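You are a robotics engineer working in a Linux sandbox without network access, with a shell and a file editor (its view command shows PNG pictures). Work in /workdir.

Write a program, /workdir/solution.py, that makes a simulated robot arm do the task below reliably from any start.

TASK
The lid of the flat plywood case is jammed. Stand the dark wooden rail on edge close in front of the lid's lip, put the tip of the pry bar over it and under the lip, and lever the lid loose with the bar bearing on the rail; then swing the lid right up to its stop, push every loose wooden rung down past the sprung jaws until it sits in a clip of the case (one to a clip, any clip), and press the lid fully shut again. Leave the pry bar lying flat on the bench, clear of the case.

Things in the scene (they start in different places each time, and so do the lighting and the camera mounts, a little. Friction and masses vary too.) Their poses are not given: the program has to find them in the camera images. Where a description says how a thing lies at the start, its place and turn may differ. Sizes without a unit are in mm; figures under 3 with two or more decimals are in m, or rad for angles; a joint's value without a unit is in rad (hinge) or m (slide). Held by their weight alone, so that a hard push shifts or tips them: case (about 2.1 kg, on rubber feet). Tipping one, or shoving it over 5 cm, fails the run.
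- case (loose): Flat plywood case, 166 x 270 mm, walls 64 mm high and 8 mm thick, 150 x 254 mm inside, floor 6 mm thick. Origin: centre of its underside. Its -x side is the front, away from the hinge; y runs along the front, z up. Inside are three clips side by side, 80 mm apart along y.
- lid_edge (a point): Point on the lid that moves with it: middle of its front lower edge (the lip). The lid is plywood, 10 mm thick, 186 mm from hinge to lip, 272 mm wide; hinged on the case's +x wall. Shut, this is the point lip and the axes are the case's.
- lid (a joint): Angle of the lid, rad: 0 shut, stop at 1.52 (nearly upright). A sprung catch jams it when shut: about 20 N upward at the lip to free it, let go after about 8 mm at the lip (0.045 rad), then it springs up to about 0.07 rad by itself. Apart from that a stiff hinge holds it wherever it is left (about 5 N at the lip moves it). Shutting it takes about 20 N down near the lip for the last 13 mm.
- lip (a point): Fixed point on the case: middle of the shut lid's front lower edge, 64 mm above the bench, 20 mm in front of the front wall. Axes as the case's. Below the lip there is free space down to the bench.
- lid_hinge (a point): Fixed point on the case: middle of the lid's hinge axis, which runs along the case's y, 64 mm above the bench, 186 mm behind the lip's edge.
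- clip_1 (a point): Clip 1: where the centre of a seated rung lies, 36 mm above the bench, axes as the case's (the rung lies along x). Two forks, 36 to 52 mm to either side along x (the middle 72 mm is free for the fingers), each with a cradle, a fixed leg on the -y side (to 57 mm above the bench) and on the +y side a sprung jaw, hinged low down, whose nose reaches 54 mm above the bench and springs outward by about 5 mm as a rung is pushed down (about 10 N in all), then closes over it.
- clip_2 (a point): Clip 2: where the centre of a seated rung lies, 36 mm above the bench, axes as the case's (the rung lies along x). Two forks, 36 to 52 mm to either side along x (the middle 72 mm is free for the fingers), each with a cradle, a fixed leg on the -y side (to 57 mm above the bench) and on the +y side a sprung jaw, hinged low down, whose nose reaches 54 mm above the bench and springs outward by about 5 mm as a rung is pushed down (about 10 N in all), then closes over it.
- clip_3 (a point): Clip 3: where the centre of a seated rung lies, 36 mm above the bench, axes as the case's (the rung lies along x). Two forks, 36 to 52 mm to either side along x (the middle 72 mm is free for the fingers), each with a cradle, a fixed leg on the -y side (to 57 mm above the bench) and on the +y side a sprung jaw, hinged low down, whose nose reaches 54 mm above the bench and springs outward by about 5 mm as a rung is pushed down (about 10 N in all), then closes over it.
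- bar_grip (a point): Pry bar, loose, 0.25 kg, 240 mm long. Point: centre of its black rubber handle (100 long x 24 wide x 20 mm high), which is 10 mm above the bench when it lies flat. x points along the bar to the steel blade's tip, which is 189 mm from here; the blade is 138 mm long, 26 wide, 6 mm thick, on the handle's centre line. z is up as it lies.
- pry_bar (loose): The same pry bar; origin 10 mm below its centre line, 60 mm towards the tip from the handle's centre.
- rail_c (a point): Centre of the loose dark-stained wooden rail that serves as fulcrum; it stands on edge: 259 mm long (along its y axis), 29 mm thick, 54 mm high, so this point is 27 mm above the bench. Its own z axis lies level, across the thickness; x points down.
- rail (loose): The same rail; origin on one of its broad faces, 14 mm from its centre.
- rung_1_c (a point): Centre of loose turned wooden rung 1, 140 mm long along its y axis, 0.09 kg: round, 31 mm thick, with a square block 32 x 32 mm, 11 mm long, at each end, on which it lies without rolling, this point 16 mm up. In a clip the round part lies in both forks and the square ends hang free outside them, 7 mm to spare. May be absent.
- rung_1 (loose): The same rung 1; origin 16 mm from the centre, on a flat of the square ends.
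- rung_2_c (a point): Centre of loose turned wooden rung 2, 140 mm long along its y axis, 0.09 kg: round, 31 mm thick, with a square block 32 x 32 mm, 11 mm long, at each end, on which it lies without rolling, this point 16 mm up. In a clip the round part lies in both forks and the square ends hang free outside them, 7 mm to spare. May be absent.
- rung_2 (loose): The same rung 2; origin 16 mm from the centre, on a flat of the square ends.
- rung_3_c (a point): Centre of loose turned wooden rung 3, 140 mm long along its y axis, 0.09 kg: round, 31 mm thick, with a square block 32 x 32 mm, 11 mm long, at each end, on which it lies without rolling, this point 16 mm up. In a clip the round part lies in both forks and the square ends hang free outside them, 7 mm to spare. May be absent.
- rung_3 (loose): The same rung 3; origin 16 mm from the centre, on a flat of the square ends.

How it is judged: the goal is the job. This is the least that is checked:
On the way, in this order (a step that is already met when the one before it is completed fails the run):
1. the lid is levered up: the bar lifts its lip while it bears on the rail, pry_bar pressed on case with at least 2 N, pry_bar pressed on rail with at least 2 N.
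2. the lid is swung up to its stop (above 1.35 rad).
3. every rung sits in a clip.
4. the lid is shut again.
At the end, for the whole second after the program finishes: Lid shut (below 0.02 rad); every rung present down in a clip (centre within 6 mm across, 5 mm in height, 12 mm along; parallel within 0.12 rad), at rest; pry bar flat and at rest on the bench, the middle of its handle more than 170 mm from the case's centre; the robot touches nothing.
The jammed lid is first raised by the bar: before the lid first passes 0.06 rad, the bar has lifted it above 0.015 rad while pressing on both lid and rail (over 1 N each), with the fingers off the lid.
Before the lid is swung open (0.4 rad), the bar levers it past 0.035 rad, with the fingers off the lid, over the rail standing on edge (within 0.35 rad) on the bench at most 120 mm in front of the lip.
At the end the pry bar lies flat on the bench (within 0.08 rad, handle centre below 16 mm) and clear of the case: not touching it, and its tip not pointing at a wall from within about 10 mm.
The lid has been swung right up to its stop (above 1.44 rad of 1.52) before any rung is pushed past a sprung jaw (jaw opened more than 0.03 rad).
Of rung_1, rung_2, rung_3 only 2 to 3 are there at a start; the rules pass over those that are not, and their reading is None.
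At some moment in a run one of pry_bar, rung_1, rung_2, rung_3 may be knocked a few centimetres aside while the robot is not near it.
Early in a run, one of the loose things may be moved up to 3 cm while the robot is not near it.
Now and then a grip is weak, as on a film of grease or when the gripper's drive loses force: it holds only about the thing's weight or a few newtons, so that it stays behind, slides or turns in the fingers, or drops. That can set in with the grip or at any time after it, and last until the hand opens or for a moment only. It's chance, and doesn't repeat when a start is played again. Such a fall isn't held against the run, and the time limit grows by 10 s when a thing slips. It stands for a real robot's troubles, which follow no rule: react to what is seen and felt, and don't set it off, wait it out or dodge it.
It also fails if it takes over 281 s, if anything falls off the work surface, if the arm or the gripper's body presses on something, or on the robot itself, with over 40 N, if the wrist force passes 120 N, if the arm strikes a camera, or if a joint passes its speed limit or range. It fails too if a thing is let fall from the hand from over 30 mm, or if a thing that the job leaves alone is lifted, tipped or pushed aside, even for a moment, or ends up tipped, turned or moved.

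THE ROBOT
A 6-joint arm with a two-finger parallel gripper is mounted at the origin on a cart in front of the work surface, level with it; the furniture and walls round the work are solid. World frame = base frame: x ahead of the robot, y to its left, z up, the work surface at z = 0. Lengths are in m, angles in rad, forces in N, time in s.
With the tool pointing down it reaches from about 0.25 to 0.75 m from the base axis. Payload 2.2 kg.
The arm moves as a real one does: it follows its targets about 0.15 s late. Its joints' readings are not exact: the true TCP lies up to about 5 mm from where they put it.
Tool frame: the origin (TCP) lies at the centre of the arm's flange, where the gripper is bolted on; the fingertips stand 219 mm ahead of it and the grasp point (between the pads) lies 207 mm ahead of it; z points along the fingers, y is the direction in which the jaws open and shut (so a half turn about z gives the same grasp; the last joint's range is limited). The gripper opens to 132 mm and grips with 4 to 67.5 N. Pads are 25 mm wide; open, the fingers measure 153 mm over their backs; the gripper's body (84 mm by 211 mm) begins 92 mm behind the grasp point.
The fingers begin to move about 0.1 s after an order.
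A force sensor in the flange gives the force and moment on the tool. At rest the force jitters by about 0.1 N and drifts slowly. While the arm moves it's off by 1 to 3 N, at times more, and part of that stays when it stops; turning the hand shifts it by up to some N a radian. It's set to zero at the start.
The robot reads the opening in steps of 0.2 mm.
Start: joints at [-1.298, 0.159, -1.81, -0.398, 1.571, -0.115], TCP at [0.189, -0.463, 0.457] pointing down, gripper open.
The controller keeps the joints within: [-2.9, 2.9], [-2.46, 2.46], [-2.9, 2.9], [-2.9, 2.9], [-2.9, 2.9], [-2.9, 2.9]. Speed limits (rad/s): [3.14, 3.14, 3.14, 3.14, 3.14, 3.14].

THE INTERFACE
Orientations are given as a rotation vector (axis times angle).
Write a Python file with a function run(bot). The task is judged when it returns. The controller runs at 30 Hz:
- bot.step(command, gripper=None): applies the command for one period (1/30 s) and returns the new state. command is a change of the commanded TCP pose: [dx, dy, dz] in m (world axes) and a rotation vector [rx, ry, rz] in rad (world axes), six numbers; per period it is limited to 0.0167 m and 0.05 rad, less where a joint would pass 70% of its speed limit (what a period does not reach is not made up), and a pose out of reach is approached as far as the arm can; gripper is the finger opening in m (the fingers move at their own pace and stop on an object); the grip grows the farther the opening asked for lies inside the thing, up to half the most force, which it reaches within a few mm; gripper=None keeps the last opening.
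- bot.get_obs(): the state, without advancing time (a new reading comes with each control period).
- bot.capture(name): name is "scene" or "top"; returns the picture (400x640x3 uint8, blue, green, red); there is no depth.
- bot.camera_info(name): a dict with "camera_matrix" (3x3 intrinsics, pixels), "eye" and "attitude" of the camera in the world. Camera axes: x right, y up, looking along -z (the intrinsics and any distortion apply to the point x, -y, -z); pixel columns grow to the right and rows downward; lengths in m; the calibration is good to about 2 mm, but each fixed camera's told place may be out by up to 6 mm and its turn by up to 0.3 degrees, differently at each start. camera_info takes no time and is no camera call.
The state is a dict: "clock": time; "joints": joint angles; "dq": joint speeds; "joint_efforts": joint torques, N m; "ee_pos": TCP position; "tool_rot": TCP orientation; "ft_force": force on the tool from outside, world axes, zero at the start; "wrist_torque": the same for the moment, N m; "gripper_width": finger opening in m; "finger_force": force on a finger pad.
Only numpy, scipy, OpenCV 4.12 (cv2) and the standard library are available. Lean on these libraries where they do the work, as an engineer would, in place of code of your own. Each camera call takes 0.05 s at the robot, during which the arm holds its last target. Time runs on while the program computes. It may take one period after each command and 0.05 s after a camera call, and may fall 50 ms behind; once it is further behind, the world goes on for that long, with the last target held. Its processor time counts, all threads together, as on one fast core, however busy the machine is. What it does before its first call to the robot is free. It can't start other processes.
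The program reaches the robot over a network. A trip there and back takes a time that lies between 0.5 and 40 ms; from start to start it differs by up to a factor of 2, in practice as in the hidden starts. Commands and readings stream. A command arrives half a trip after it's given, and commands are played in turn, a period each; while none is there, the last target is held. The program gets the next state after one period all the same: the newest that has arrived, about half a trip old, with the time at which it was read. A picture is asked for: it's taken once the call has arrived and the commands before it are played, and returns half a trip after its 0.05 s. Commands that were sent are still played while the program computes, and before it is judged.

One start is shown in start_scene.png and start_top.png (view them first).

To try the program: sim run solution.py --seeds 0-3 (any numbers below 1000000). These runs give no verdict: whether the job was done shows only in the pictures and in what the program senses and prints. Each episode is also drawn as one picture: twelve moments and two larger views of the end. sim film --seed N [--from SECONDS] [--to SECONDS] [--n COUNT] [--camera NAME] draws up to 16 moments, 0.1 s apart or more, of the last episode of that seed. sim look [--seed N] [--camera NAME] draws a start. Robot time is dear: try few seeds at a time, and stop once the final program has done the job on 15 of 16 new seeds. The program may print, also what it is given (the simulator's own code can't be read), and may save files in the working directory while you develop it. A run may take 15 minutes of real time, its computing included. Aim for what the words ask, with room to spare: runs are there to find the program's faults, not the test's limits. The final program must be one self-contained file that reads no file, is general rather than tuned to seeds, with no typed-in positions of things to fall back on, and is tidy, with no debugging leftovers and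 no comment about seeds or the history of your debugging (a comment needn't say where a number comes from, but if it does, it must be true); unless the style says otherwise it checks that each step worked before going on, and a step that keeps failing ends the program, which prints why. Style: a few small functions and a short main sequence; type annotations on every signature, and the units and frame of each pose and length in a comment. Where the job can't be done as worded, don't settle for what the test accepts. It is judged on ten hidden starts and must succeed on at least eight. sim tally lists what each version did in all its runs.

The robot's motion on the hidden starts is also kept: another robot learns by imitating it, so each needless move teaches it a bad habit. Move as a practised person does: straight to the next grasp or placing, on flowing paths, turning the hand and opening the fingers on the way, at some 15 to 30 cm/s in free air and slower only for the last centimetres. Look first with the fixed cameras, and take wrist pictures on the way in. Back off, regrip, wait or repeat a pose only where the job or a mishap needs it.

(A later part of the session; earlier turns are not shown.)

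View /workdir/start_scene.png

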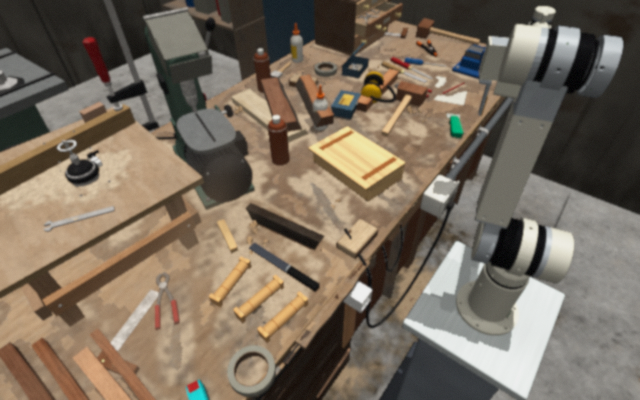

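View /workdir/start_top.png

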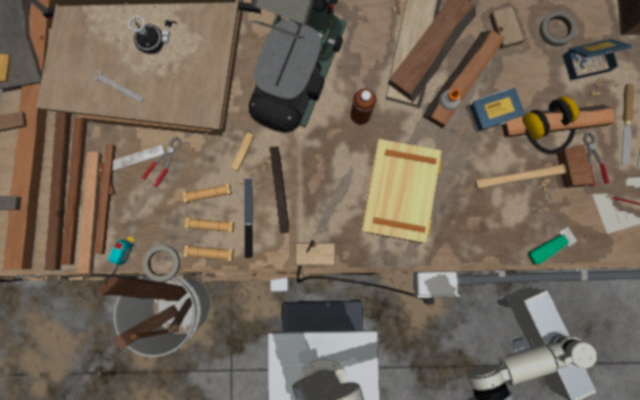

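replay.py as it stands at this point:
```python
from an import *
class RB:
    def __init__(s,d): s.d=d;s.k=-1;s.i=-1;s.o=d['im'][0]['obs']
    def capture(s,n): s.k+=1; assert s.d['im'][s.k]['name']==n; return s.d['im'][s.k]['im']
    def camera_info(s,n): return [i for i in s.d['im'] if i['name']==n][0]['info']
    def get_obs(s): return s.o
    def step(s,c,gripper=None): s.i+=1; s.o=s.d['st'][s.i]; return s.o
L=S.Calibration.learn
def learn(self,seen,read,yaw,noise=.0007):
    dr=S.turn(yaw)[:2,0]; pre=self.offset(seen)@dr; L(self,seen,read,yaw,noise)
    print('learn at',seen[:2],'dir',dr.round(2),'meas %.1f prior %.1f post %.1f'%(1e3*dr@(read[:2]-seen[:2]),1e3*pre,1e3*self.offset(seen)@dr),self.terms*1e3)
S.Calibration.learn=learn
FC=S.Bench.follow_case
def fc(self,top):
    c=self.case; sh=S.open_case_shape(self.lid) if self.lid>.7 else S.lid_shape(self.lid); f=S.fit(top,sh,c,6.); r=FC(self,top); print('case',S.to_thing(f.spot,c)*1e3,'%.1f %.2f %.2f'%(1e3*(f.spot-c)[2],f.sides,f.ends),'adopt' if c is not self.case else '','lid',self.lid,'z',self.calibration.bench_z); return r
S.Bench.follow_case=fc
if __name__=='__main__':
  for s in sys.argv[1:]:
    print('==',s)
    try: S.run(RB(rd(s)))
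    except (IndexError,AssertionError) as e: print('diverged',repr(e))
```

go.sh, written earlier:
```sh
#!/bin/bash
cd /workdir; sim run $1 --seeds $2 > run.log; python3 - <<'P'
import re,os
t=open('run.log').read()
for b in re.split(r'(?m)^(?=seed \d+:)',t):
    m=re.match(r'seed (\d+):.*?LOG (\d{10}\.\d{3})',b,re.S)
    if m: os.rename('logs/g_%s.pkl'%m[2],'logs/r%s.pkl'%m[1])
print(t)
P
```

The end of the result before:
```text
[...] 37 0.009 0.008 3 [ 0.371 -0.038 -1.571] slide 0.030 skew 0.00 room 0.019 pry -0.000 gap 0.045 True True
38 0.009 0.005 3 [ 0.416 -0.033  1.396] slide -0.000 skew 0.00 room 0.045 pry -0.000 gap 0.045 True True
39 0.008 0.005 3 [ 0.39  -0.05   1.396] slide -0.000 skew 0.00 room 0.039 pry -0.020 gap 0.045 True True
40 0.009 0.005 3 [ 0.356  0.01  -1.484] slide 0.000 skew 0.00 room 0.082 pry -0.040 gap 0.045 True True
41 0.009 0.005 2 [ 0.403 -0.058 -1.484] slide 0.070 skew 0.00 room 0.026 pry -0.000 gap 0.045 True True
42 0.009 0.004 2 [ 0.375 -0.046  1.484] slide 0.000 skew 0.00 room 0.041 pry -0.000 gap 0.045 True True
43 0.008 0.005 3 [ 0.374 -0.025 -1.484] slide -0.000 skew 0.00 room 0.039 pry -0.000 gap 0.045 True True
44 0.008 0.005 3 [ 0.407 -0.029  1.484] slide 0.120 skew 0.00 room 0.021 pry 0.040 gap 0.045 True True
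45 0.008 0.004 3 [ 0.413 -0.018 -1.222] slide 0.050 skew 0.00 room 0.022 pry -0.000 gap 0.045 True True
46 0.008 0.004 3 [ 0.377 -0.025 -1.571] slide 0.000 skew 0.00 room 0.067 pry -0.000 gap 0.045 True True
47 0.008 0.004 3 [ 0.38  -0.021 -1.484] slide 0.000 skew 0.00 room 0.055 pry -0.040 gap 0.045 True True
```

```bash
cd /workdir && ./go.sh dev.py 21-21 && python3 seated.py 21 && cat seated.py plot.py
```

```text
seed 21: ran (76.28 s, 0.64 s of it while the program computed)
  peaks (forces smoothed over 0.04 s; joint_speed as a share of its limit): {'wrist_N': 55.46, 'joint_speed': 0.49}
  printed:
    open 1.5400000000000003 0.08200782537460327
    open 1.5400000000000003 0.09879621863365173
    push 0.0005419872588267524 [-7.0427  5.0405 19.4721]
    open 1.5400000000000003 0.1023193821310997
    push 0.01743525508746649 [-15.1313  17.2373  42.1375]
    seating a rung: the rung is not down in its clip
    open 1.5200000000000002 0.11712536960840225
    push 0.03749516245569678 [-7.8466 12.9221 37.8377]
    seating a rung: the rung does not go into its clip
    seating a rung: the hand bumped into something
    seating a rung: the hand bumped into something
    stopped: seating a rung failed 4 times
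    LOG 1799220918.729
seed 21 drawn, picture: /workdir/pics/film_57_21.png
1 run

from an import *
o=[]
for s in sys.argv[1:]:
    d,b,V,A=setup(int(s))
    ks=[k for k,i in enumerate(d['im']) if i['name']=='top' and i['obs']['ee_pos'][1]>.2 and i['obs']['clock']>27]
    k=ks[-1]; c=b.case
    X,Y=np.meshgrid(np.arange(-.11,.11,.0006),np.arange(.15,-.15,-.0006)); P=S.to_world(np.c_[X.ravel(),Y.ravel(),np.full(X.size,.044)],c)
    uv=V[k].project(P).astype(np.float32).reshape(*X.shape,2); im=cv2.remap(d['im'][k]['im'],uv,None,cv2.INTER_CUBIC)
    for x in (-.07,.07):
        for y in range(0,500,12): cv2.line(im,(int((x+.11)/.0006),y),(int((x+.11)/.0006),y+3),(255,0,0))
    cv2.putText(im,s,(5,20),0,.7,(0,255,0),2); o.append(im)
while len(o)%4: o.append(o[0]*0)
cv2.imwrite('pics/a.png',np.vstack([np.hstack(o[i:i+4]) for i in range(0,len(o),4)]))
import sys,pickle,cv2,numpy as np
from scipy.spatial.transform import Rotation as R
def rd(s): return pickle.load(open(f'logs/r{s}.pkl','rb'))
def arr(d):
    st=d['st']; A={k:np.array([o[k] for o in st]) for k in ('clock','ee_pos','tool_rot','ft_force','wrist_torque','gripper_width','finger_force','joints','cmd','joint_efforts')}
    r=R.from_rotvec(A['tool_rot']); A['gp']=A['ee_pos']+r.apply([0,0,.207]); A['eul']=r.as_euler('xyz'); return A
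def plot(t,rows,fn):
    W,H=1500,200; out=[]
    for name,Y in rows:
        Y=np.array(Y).reshape(len(t),-1); im=np.full((H,W,3),255,np.uint8); lo,hi=Y.min(),Y.max()+1e-9
        X=(t-t[0])/(t[-1]-t[0])*(W-70)+60
        for v in np.linspace(lo,hi,5):
            y=int(H-10-(v-lo)/(hi-lo)*(H-25)); cv2.line(im,(60,y),(W,y),(220,220,220)); cv2.putText(im,'%.3g'%v,(0,y),0,.4,(0,0,0))
        for v in np.arange(np.ceil(t[0]),t[-1],max(1,int((t[-1]-t[0])/30))):
            x=int(np.interp(v,t,X)); cv2.line(im,(x,0),(x,H),(220,220,220)); cv2.putText(im,'%d'%v,(x,H-1),0,.35,(0,0,0))
        for k in range(Y.shape[1]):
            cv2.polylines(im,[np.c_[X,H-10-(Y[:,k]-lo)/(hi-lo)*(H-25)].astype(np.int32)],False,[(0,0,220),(0,150,0),(220,0,0),(0,150,200),(200,0,200),(0,0,0)][k],1,cv2.LINE_AA)
        cv2.putText(im,name,(70,12),0,.5,(0,0,0)); out.append(im)
    cv2.imwrite(fn,np.vstack(out))
if __name__=='__main__':
    A=arr(rd(sys.argv[1])); t=A['clock']; m=(t>=float(sys.argv[2]))&(t<=float(sys.argv[3])) if len(sys.argv)>2 else t>0
    plot(t[m],[('F',A['ft_force'][m]),('M',A['wrist_torque'][m]),('xy',A['gp'][m,:2]),('z',A['gp'][m,2]),('pitch,yaw',A['eul'][m,1:]),('w',A['gripper_width'][m]),('ff',A['finger_force'][m])],'pics/p.png')
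```

View /workdir/pics/film_57_21.png

```bash
cd /workdir && python3 plot.py 21 34 76; cat ins.py an.py
```

View /workdir/pics/p.png

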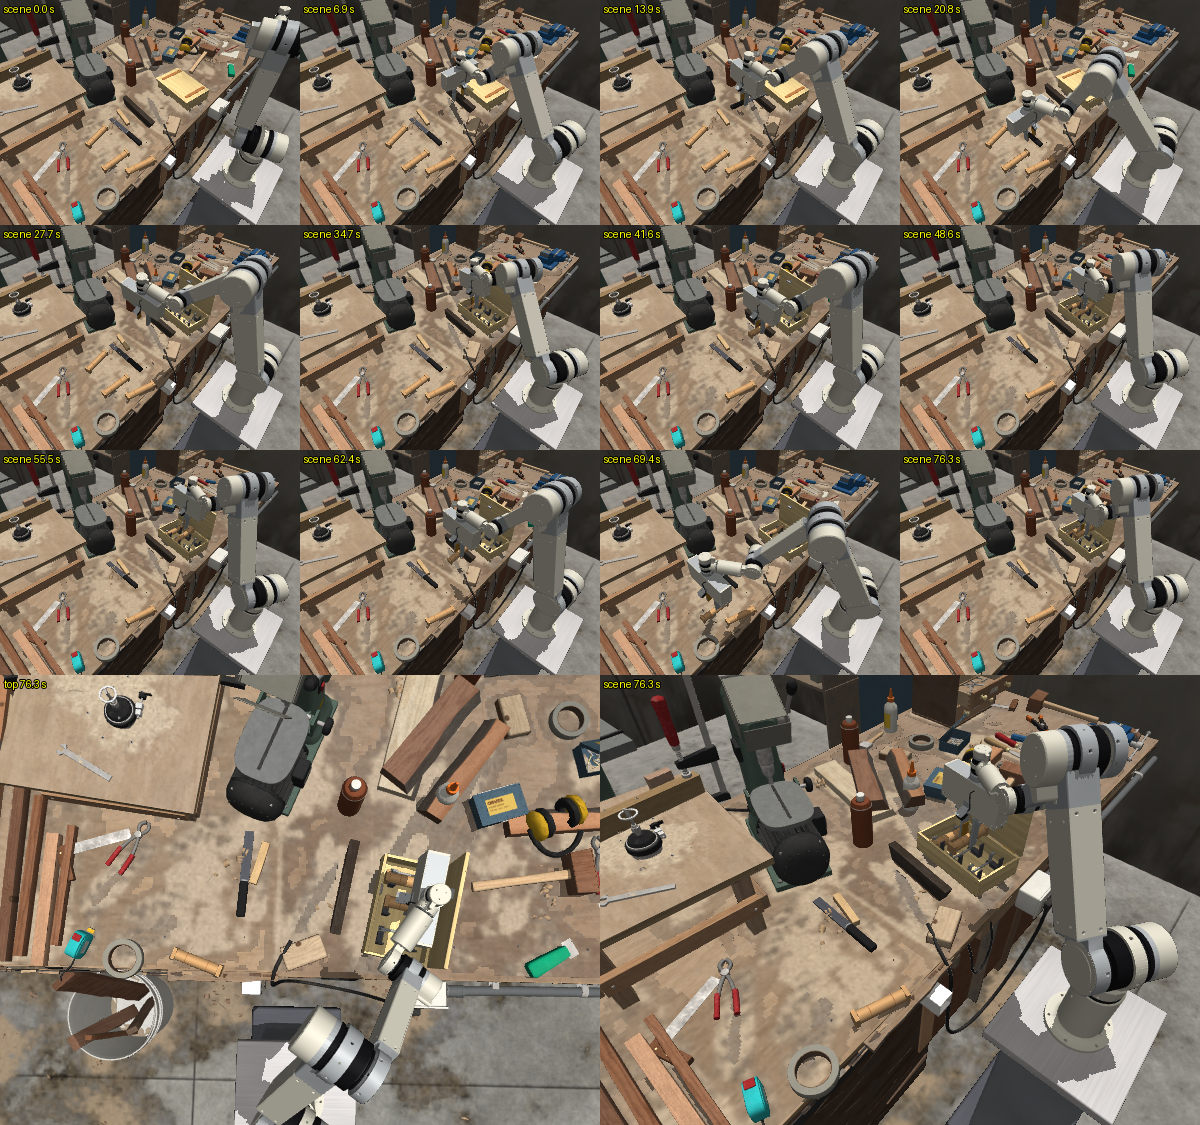

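```text
from an import *
seed=int(sys.argv[1]); d,b,V,A=setup(seed); t=A['clock']
print('case',b.case,[r.spot for r in b.rungs]); print([(k,i['name'][0],round(i['obs']['clock'],1)) for k,i in enumerate(d['im'])])
C=np.array([S.to_thing(p,b.case) for p in A['gp']]); Rc=S.turn(b.case[2]); F=A['ft_force']@Rc; M=(A['wrist_torque']-np.cross([0,0,-.207],A['ft_force']))@Rc
m=(np.abs(C[:,0])<.02)&(A['gp'][:,2]<.10); tt=np.arange(m.sum())/30
plot(tt,[('F case',F[m]),('Mg case',M[m]),('z',A['gp'][m,2]),('x',C[m,0]*1e3),('y',((C[m,1]+.04)%.08-.04)*1e3),('w',A['gripper_width'][m]),('ff',A['finger_force'][m])],'pics/p%d.png'%seed)
print(t[m][np.r_[True,np.diff(t[m])>.5]])
from plot import *
from show import *
np.set_printoptions(precision=4,suppress=True,linewidth=200)
class B:
    def __init__(s,d): s.d=d;s.k=-1
    def capture(s,n): s.k+=1; return s.d['im'][s.k]['im']
    def camera_info(s,n): return [i for i in s.d['im'] if i['name']==n][0]['info']
def setup(seed):
    d=rd(seed); b=S.Bench(B(d)); V=[S.View(i['im'],i['info'],b.scene_shift*(i['name']=='scene')) for i in d['im']]
    return d,b,V,arr(d)
```

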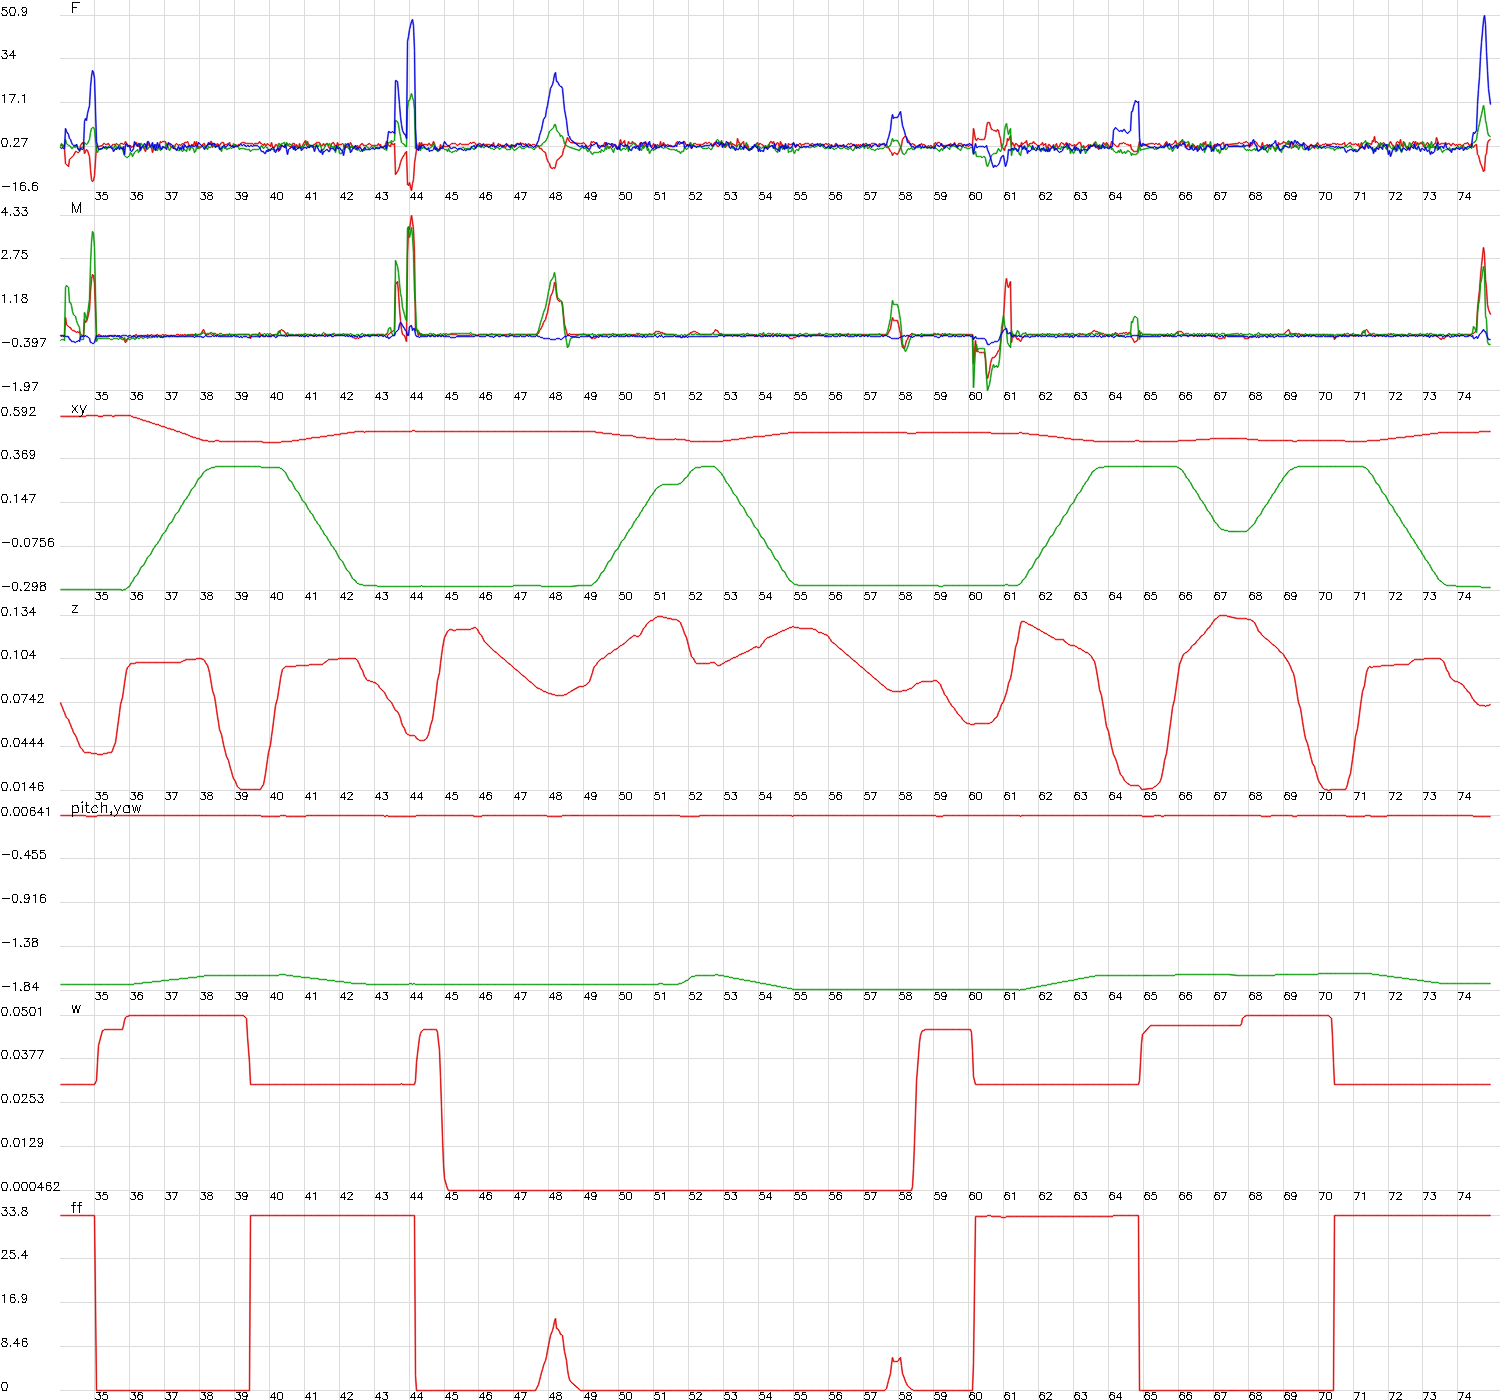

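```bash
cd /workdir && python3 ins.py 21; python3 replay.py 21 2>&1 | tail -30; python3 - <<'E'
from an import *
d,b,V,A=setup(21); t=A['clock']
C=np.array([S.to_thing(p,b.case) for p in A['gp']]); Rc=S.turn(b.case[2]); F=A['ft_force']@Rc; M=(A['wrist_torque'])@Rc
for k in np.nonzero((t>42.9)&(t<44.3)|(t>73.8))[0]: print('%.2f'%t[k],C[k]*1e3,'%.1f'%(A['gp'][k,2]*1e3),F[k].round(1),M[k].round(2))
E
```

View /workdir/pics/a.png

```text
case [ 0.5154 -0.2723 -1.7769] [array([0.4631, 0.3362, 1.4587]), array([ 0.638 ,  0.3005, -1.4244]), array([0.3601, 0.2795, 1.226 ])]
[(0, 't', 0.1), (1, 's', 0.1), (2, 's', 0.6), (3, 's', 3.2), (4, 't', 4.3), (5, 's', 7.0), (6, 's', 8.7), (7, 't', 10.6), (8, 't', 13.6), (9, 't', 20.5), (10, 's', 20.6), (11, 't', 25.9), (12, 's', 26.0), (13, 's', 28.6), (14, 't', 29.9), (15, 's', 35.2), (16, 's', 38.1), (17, 't', 39.3), (18, 's', 48.7), (19, 't', 48.8), (20, 't', 51.5), (21, 't', 52.5), (22, 's', 65.1), (23, 't', 65.1), (24, 't', 67.5), (25, 's', 67.7), (26, 's', 69.1), (27, 't', 70.3)]
[33.2167 42.5917 46.8917 56.8583 73.65  ]
== 21
learn at [ 0.5154 -0.2723] dir [1. 0.] meas -0.5 prior 0.0 post -0.3 [-0.302   0.      0.0031 -0.0676]
learn at [ 0.5154 -0.2723] dir [0. 1.] meas -3.2 prior -0.0 post -1.9 [-0.302  -1.8016  0.4062 -0.0493]
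learn at [0.4631 0.3362] dir [1. 0.] meas -0.1 prior -0.3 post -0.2 [-0.231  -1.8031  0.4004 -0.0973]
learn at [0.4631 0.3362] dir [0. 1.] meas -4.4 prior -1.7 post -2.9 [-0.253  -2.823  -0.2883 -0.0131]
case [-0.0325  0.0028] 0.7 1.00 0.83  lid 0.0 z 0.0
case [-0.0068  0.0171] 1.0 0.98 0.83  lid 0.0 z -0.0034528907885193923
learn at [ 0.5697 -0.1129] dir [0.2  0.98] meas -7.1 prior -2.8 post -6.9 [-0.9738 -6.6608  0.8879 -0.8813]
learn at [ 0.5575 -0.1083] dir [ 0.98 -0.2 ] meas -7.5 prior 0.3 post -7.1 [-7.8693 -5.3363 -0.4766 -2.9611]
case [0.0088 0.0054] 0.9 1.00 0.83  lid 0.0 z -0.0034528907885193923
case [-0.2193 -0.0476] 1.1 1.00 0.83  lid 0.075 z -0.0034528907885193923
open 1.5400000000000003 0.08200782537460327
learn at [0.5108 0.1857] dir [0.07 1.  ] meas -7.9 prior -5.8 post -7.5 [-7.965  -6.411  -4.8824 -1.8162]
case [1.7835 1.1538] -5.4 0.78 0.90  lid 1.52 z -0.0034528907885193923
open 1.5400000000000003 0.09879621863365173
push 0.0005419872588267524 [-7.0427  5.0405 19.4721]
case [1.8977 1.0202] -4.8 0.74 0.92  lid 1.52 z -0.0034528907885193923
open 1.5400000000000003 0.1023193821310997
push 0.01743525508746649 [-15.1313  17.2373  42.1375]
seating a rung: the rung is not down in its clip
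case [ 2.7153 -4.5053] 2.0 0.67 0.90 adopt lid 1.52 z -0.0034528907885193923
open 1.5200000000000002 0.11712536960840225
push 0.03749516245569678 [-7.8466 12.9221 37.8377]
seating a rung: the rung does not go into its clip
seating a rung: the hand bumped into something
seating a rung: the hand bumped into something
stopped: seating a rung failed 4 times
42.92 [ 5.841  -8.3219] 88.3 [-0.3  0.3 -0.6] [-0.04 -0.   -0.02]
42.96 [ 6.0715 -8.1372] 88.2 [ 0.   0.4 -0.7] [-0.03  0.01 -0.02]
42.99 [ 6.3206 -7.8585] 88.0 [ 0.2  0.5 -0.6] [-0.02  0.01 -0.02]
43.02 [ 6.5792 -7.5203] 87.6 [-0.3  0.4 -0.9] [-0.03 -0.01 -0.01]
43.06 [ 6.8277 -7.1721] 87.0 [ 0.6  0.5 -0. ] [-0.01  0.04 -0.03]
43.09 [ 7.066  -6.8233] 86.3 [ 0.2  0.7 -0.7] [-0.03  0.01 -0.03]
43.12 [ 7.2901 -6.4752] 85.5 [-0.1  1.1 -0.6] [-0.04  0.01 -0.03]
43.16 [ 7.5055 -6.123 ] 84.6 [ 0.3  0.8 -0.5] [-0.02  0.02 -0.02]
43.19 [ 7.7128 -5.7588] 83.7 [-0.3  0.8  0.4] [-0.01  0.03 -0.01]
43.23 [ 7.9158 -5.3872] 82.8 [ 0.  -0.3 -0.1] [-0.02  0.03 -0.02]
43.26 [ 8.1107 -5.0106] 82.0 [ 0.5  0.4 -0.3] [-0.02  0.02 -0.03]
43.29 [ 8.2222 -4.8169] 80.9 [ 0.8  0.5 -0. ] [ 0.   -0.   -0.02]
43.33 [ 8.1903 -4.9479] 79.7 [0.2 0.8 0.5] [-0.01  0.01 -0.03]
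43.36 [ 8.0673 -5.2883] 78.2 [ 0.8  2.3 -0.6] [-0.06  0.02 -0.09]
43.39 [ 7.9573 -5.474 ] 76.9 [-1.1  1.   2.9] [-0.07 -0.01 -0.03]
43.42 [ 8.0198 -5.3756] 75.9 [-1.9  0.3  6. ] [-0.23 -0.01 -0.11]
43.46 [ 8.0982 -5.3061] 75.0 [-1.6 -0.3  5.5] [-0.3   0.02 -0.1 ]
43.49 [ 8.0475 -5.311 ] 73.9 [-2.8  1.3  5.8] [-0.13  0.08 -0.04]
43.52 [ 8.0229 -5.3529] 72.7 [-2.3  0.5  5.8] [-0.06  0.11 -0.02]
43.56 [ 8.0069 -5.3724] 71.4 [-2.3  0.6  5.7] [-0.03  0.16 -0.01]
43.59 [ 7.9923 -5.3752] 69.9 [-2.8  0.8  5.3] [-0.02  0.19 -0.02]
43.62 [ 8.012  -5.3262] 68.7 [ -7.7 -12.4  25.7] [-3.02  1.24  0.09]
43.66 [ 8.1199 -4.9251] 67.9 [ -7.8 -11.4  25.1] [-2.83  1.37  0.15]
43.69 [ 8.2454 -4.7792] 66.8 [ -6.5 -10.2  20.9] [-2.53  1.04  0.22]
43.73 [ 8.2828 -4.942 ] 65.2 [-4.2 -8.7 16.3] [-2.01  0.56  0.37]
43.76 [ 8.2601 -5.3657] 63.1 [-2.7 -6.5 11.9] [-1.59  0.21  0.46]
43.79 [ 8.207  -5.9615] 60.9 [-0.8 -4.9  8.5] [-1.39 -0.07  0.44]
43.83 [ 8.0061 -6.5337] 58.6 [-0.6 -4.2  6.3] [-0.99 -0.19  0.34]
43.86 [ 7.8104 -6.9535] 56.6 [-0.5 -2.9  4.7] [-0.74 -0.18  0.23]
43.89 [ 7.7003 -7.2315] 54.7 [ 0.3 -1.9  4.8] [-0.58 -0.25  0.18]
43.92 [ 7.627  -7.4257] 52.8 [ 0.  -1.7  3.4] [-0.47 -0.33  0.15]
43.96 [ 7.6231 -6.7708] 52.2 [-11.  -17.2  40.9] [-4.34  2.05 -0.01]
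43.99 [ 7.6532 -5.7598] 52.1 [-14.5 -18.1  42.6] [-4.63  3.    0.  ]
44.02 [ 7.7445 -4.7695] 52.0 [-14.8 -17.1  45.4] [-4.21  3.02  0.31]
44.06 [ 7.8593 -3.8552] 51.8 [-16.6 -20.4  48.2] [-4.68  3.44  0.36]
44.09 [ 7.996 -3.532] 51.6 [-15.8 -17.7  49.3] [-4.31  3.29  0.18]
44.12 [ 7.9878 -3.4918] 51.6 [-15.  -15.9  46.7] [-3.67  3.13  0.23]
44.16 [ 7.9672 -3.5252] 51.7 [-12.7  -9.3  37.1] [-2.16  2.61  0.23]
44.19 [ 8.356  -4.4056] 51.2 [ 1.3 -3.3  7.7] [-1.07 -0.05  0.02]
44.23 [ 8.0032 -6.5927] 49.6 [-1.  -1.2 -0.6] [-0.2   0.21 -0.05]
44.26 [ 7.7259 -7.6865] 48.8 [ 1.6 -0.1 -1.2] [-0.16 -0.05 -0.05]
44.29 [ 7.3868 -8.1265] 48.5 [-0.3  1.9  0.5] [-0.03  0.09 -0.07]
73.82 [  6.9377 -13.5549] 90.5 [ 0.7  0.8 -2. ] [-0.03 -0.01 -0.04]
73.85 [  7.3855 -13.2526] 89.7 [ 0.6  1.4 -0.8] [-0.02  0.02 -0.06]
73.88 [  7.7451 -13.0192] 89.1 [ 0.5  1.5 -1. ] [-0.03  0.02 -0.05]
73.92 [  8.0403 -12.8468] 88.7 [ 0.4  0.7 -1.2] [-0.02 -0.   -0.02]
73.95 [  8.2917 -12.7098] 88.4 [ 0.1  0.8 -0.3] [-0.03  0.02 -0.04]
73.98 [  8.5365 -12.5167] 88.2 [-0.4  0.5 -0.4] [-0.04 -0.   -0.02]
74.02 [  8.8014 -12.229 ] 88.0 [-0.4  1.  -0.6] [-0.05 -0.02 -0.03]
74.05 [  9.0735 -11.8848] 87.6 [ 0.7  1.  -1. ] [-0.04 -0.01 -0.03]
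74.08 [  9.3371 -11.5262] 87.0 [-0.3  0.9 -0.5] [-0.03  0.01 -0.02]
74.12 [  9.586  -11.1732] 86.3 [-0.4  0.1 -0.3] [-0.01  0.01 -0.01]
74.15 [  9.8211 -10.8203] 85.5 [-0.6  0.8 -1.2] [-0.04 -0.01 -0.02]
74.18 [ 10.0433 -10.465 ] 84.7 [ 0.4  1.3 -1. ] [-0.03  0.02 -0.05]
74.22 [ 10.3406 -10.137 ] 83.8 [ 0.1  1.3 -0.1] [-0.04  0.   -0.04]
74.25 [10.5839 -9.7751] 82.9 [ 0.8  1.5 -0.5] [-0.02  0.03 -0.03]
74.28 [10.7901 -9.4293] 82.0 [0.7 1.8 0.3] [-0.    0.01 -0.06]
74.32 [10.8712 -9.3499] 80.9 [ 0.3  0.7 -0. ] [ 0.01  0.02 -0.02]
74.35 [10.8205 -9.5526] 79.5 [-0.1  0.6 -0.3] [-0.01  0.02 -0.03]
74.38 [10.6926 -9.9179] 78.0 [0.3 1.5 0.1] [-0.03  0.03 -0.05]
74.42 [ 10.6136 -10.019 ] 76.8 [-1.2  0.1  3.5] [-0.1   0.03 -0.03]
74.45 [10.7204 -9.8882] 75.9 [-1.5 -0.7  5.5] [-0.31 -0.02 -0.1 ]
74.48 [10.7632 -9.8078] 74.9 [-1.8  0.1  5.2] [-0.29  0.05 -0.11]
74.52 [10.7217 -9.811 ] 73.8 [-3.   0.5  6.4] [-0.13  0.16 -0.06]
74.55 [10.714  -9.7137] 72.8 [-5.  -4.2 16.3] [-0.95  0.76 -0.13]
74.58 [10.9868 -8.9156] 72.5 [-6.7 -4.9 22.3] [-1.35  1.08 -0.05]
74.62 [11.3792 -7.9052] 72.4 [-7.9 -6.4 27.1] [-1.63  1.3   0.02]
74.65 [11.7629 -6.8725] 72.3 [-9.3 -8.3 34.9] [-2.24  1.69  0.07]
74.68 [12.1354 -5.8167] 72.2 [-10.9  -9.5  40.2] [-2.46  2.05  0.11]
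74.72 [12.4983 -4.7639] 72.0 [-13.6 -12.4  48.7] [-3.08  2.57  0.21]
74.75 [12.9052 -3.7639] 71.8 [-11.8 -11.8  50.9] [-2.81  2.39  0.13]
74.78 [13.0785 -3.2817] 71.8 [-9.2 -5.2 47.1] [-1.1   1.84  0.12]
74.82 [13.2735 -2.9359] 72.0 [-8.  -4.1 36.9] [-0.9   1.51  0.03]
74.85 [13.3877 -2.7408] 72.2 [-6.2 -0.1 29.3] [-0.01  1.13 -0.07]
74.88 [13.514  -2.5368] 72.4 [-4.9  1.7 22.6] [ 0.15  0.98 -0.17]
74.92 [13.6132 -2.3922] 72.6 [-4.7  2.1 16.5] [ 0.19  0.79 -0.15]
```

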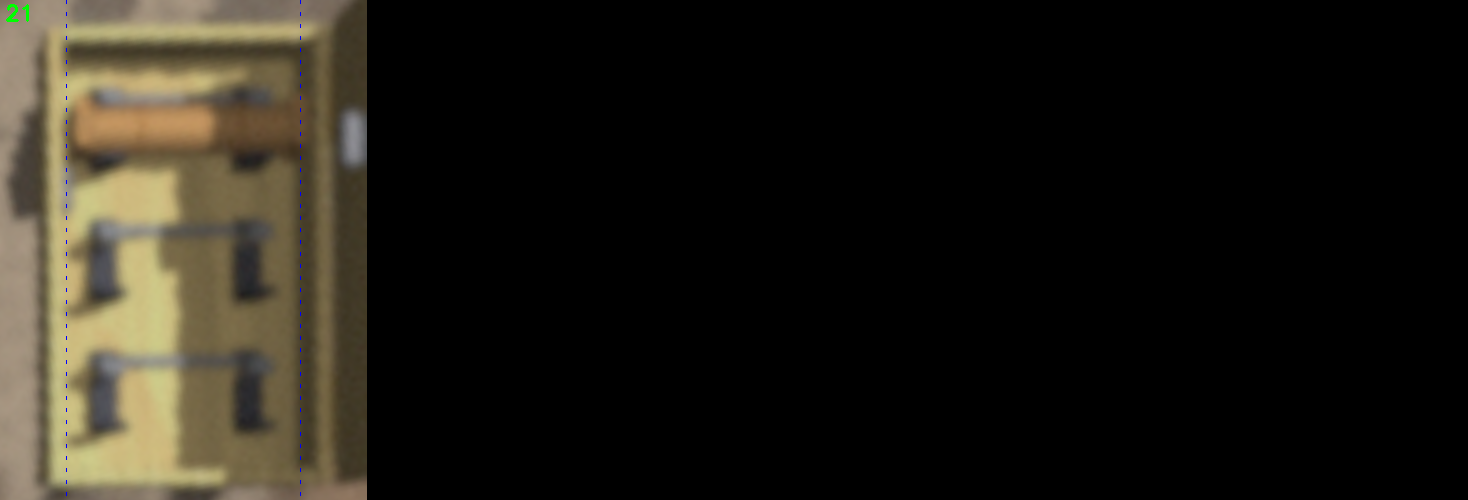

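```bash
cd /workdir && python3 - <<'E'
from an import *
d,b,V,A=setup(21)
def crop(k,spot,z,hx=.11,hy=.11,res=.0006):
    X,Y=np.meshgrid(np.arange(-hx,hx,res),np.arange(hy,-hy,-res)); P=S.to_world(np.c_[X.ravel(),Y.ravel(),np.full(X.size,z)],spot)
    uv=V[k].project(P).astype(np.float32).reshape(*X.shape,2); im=cv2.remap(d['im'][k]['im'],uv,None,cv2.INTER_CUBIC)
    for x in (-.07,.07):
        for y in range(0,500,12): cv2.line(im,(int((x+hx)/res),y),(int((x+hx)/res),y+3),(255,0,0))
    cv2.putText(im,str(k),(5,20),0,.7,(0,255,0),2); return im
r=[x.spot.copy() for x in b.rungs]
for x in r: x[2]=S.nearest_turn(x[2],-np.pi/2)
o=[crop(0,r[0],.032),crop(0,r[1],.032),crop(17,r[0],.032),crop(14,r[1],.032),crop(17,S.shifted(b.case,0,.05),.052),crop(17,S.shifted(b.case,0,.05),.064),crop(19,S.shifted(b.case,0,.0),.064),crop(21,S.shifted(b.case,0,.0),.064)]
cv2.imwrite('pics/a.png',np.vstack([np.hstack(o[i:i+4]) for i in range(0,len(o),4)]))
print(b.scene_shift)
for k in (14,17): print(A['gp'][d['im'][k]['k']], )
E
```

View /workdir/pics/a.png

```text
[0.0011 0.0064 0.    ]
[0.629  0.2921 0.0193]
[0.4561 0.3282 0.0147]
```

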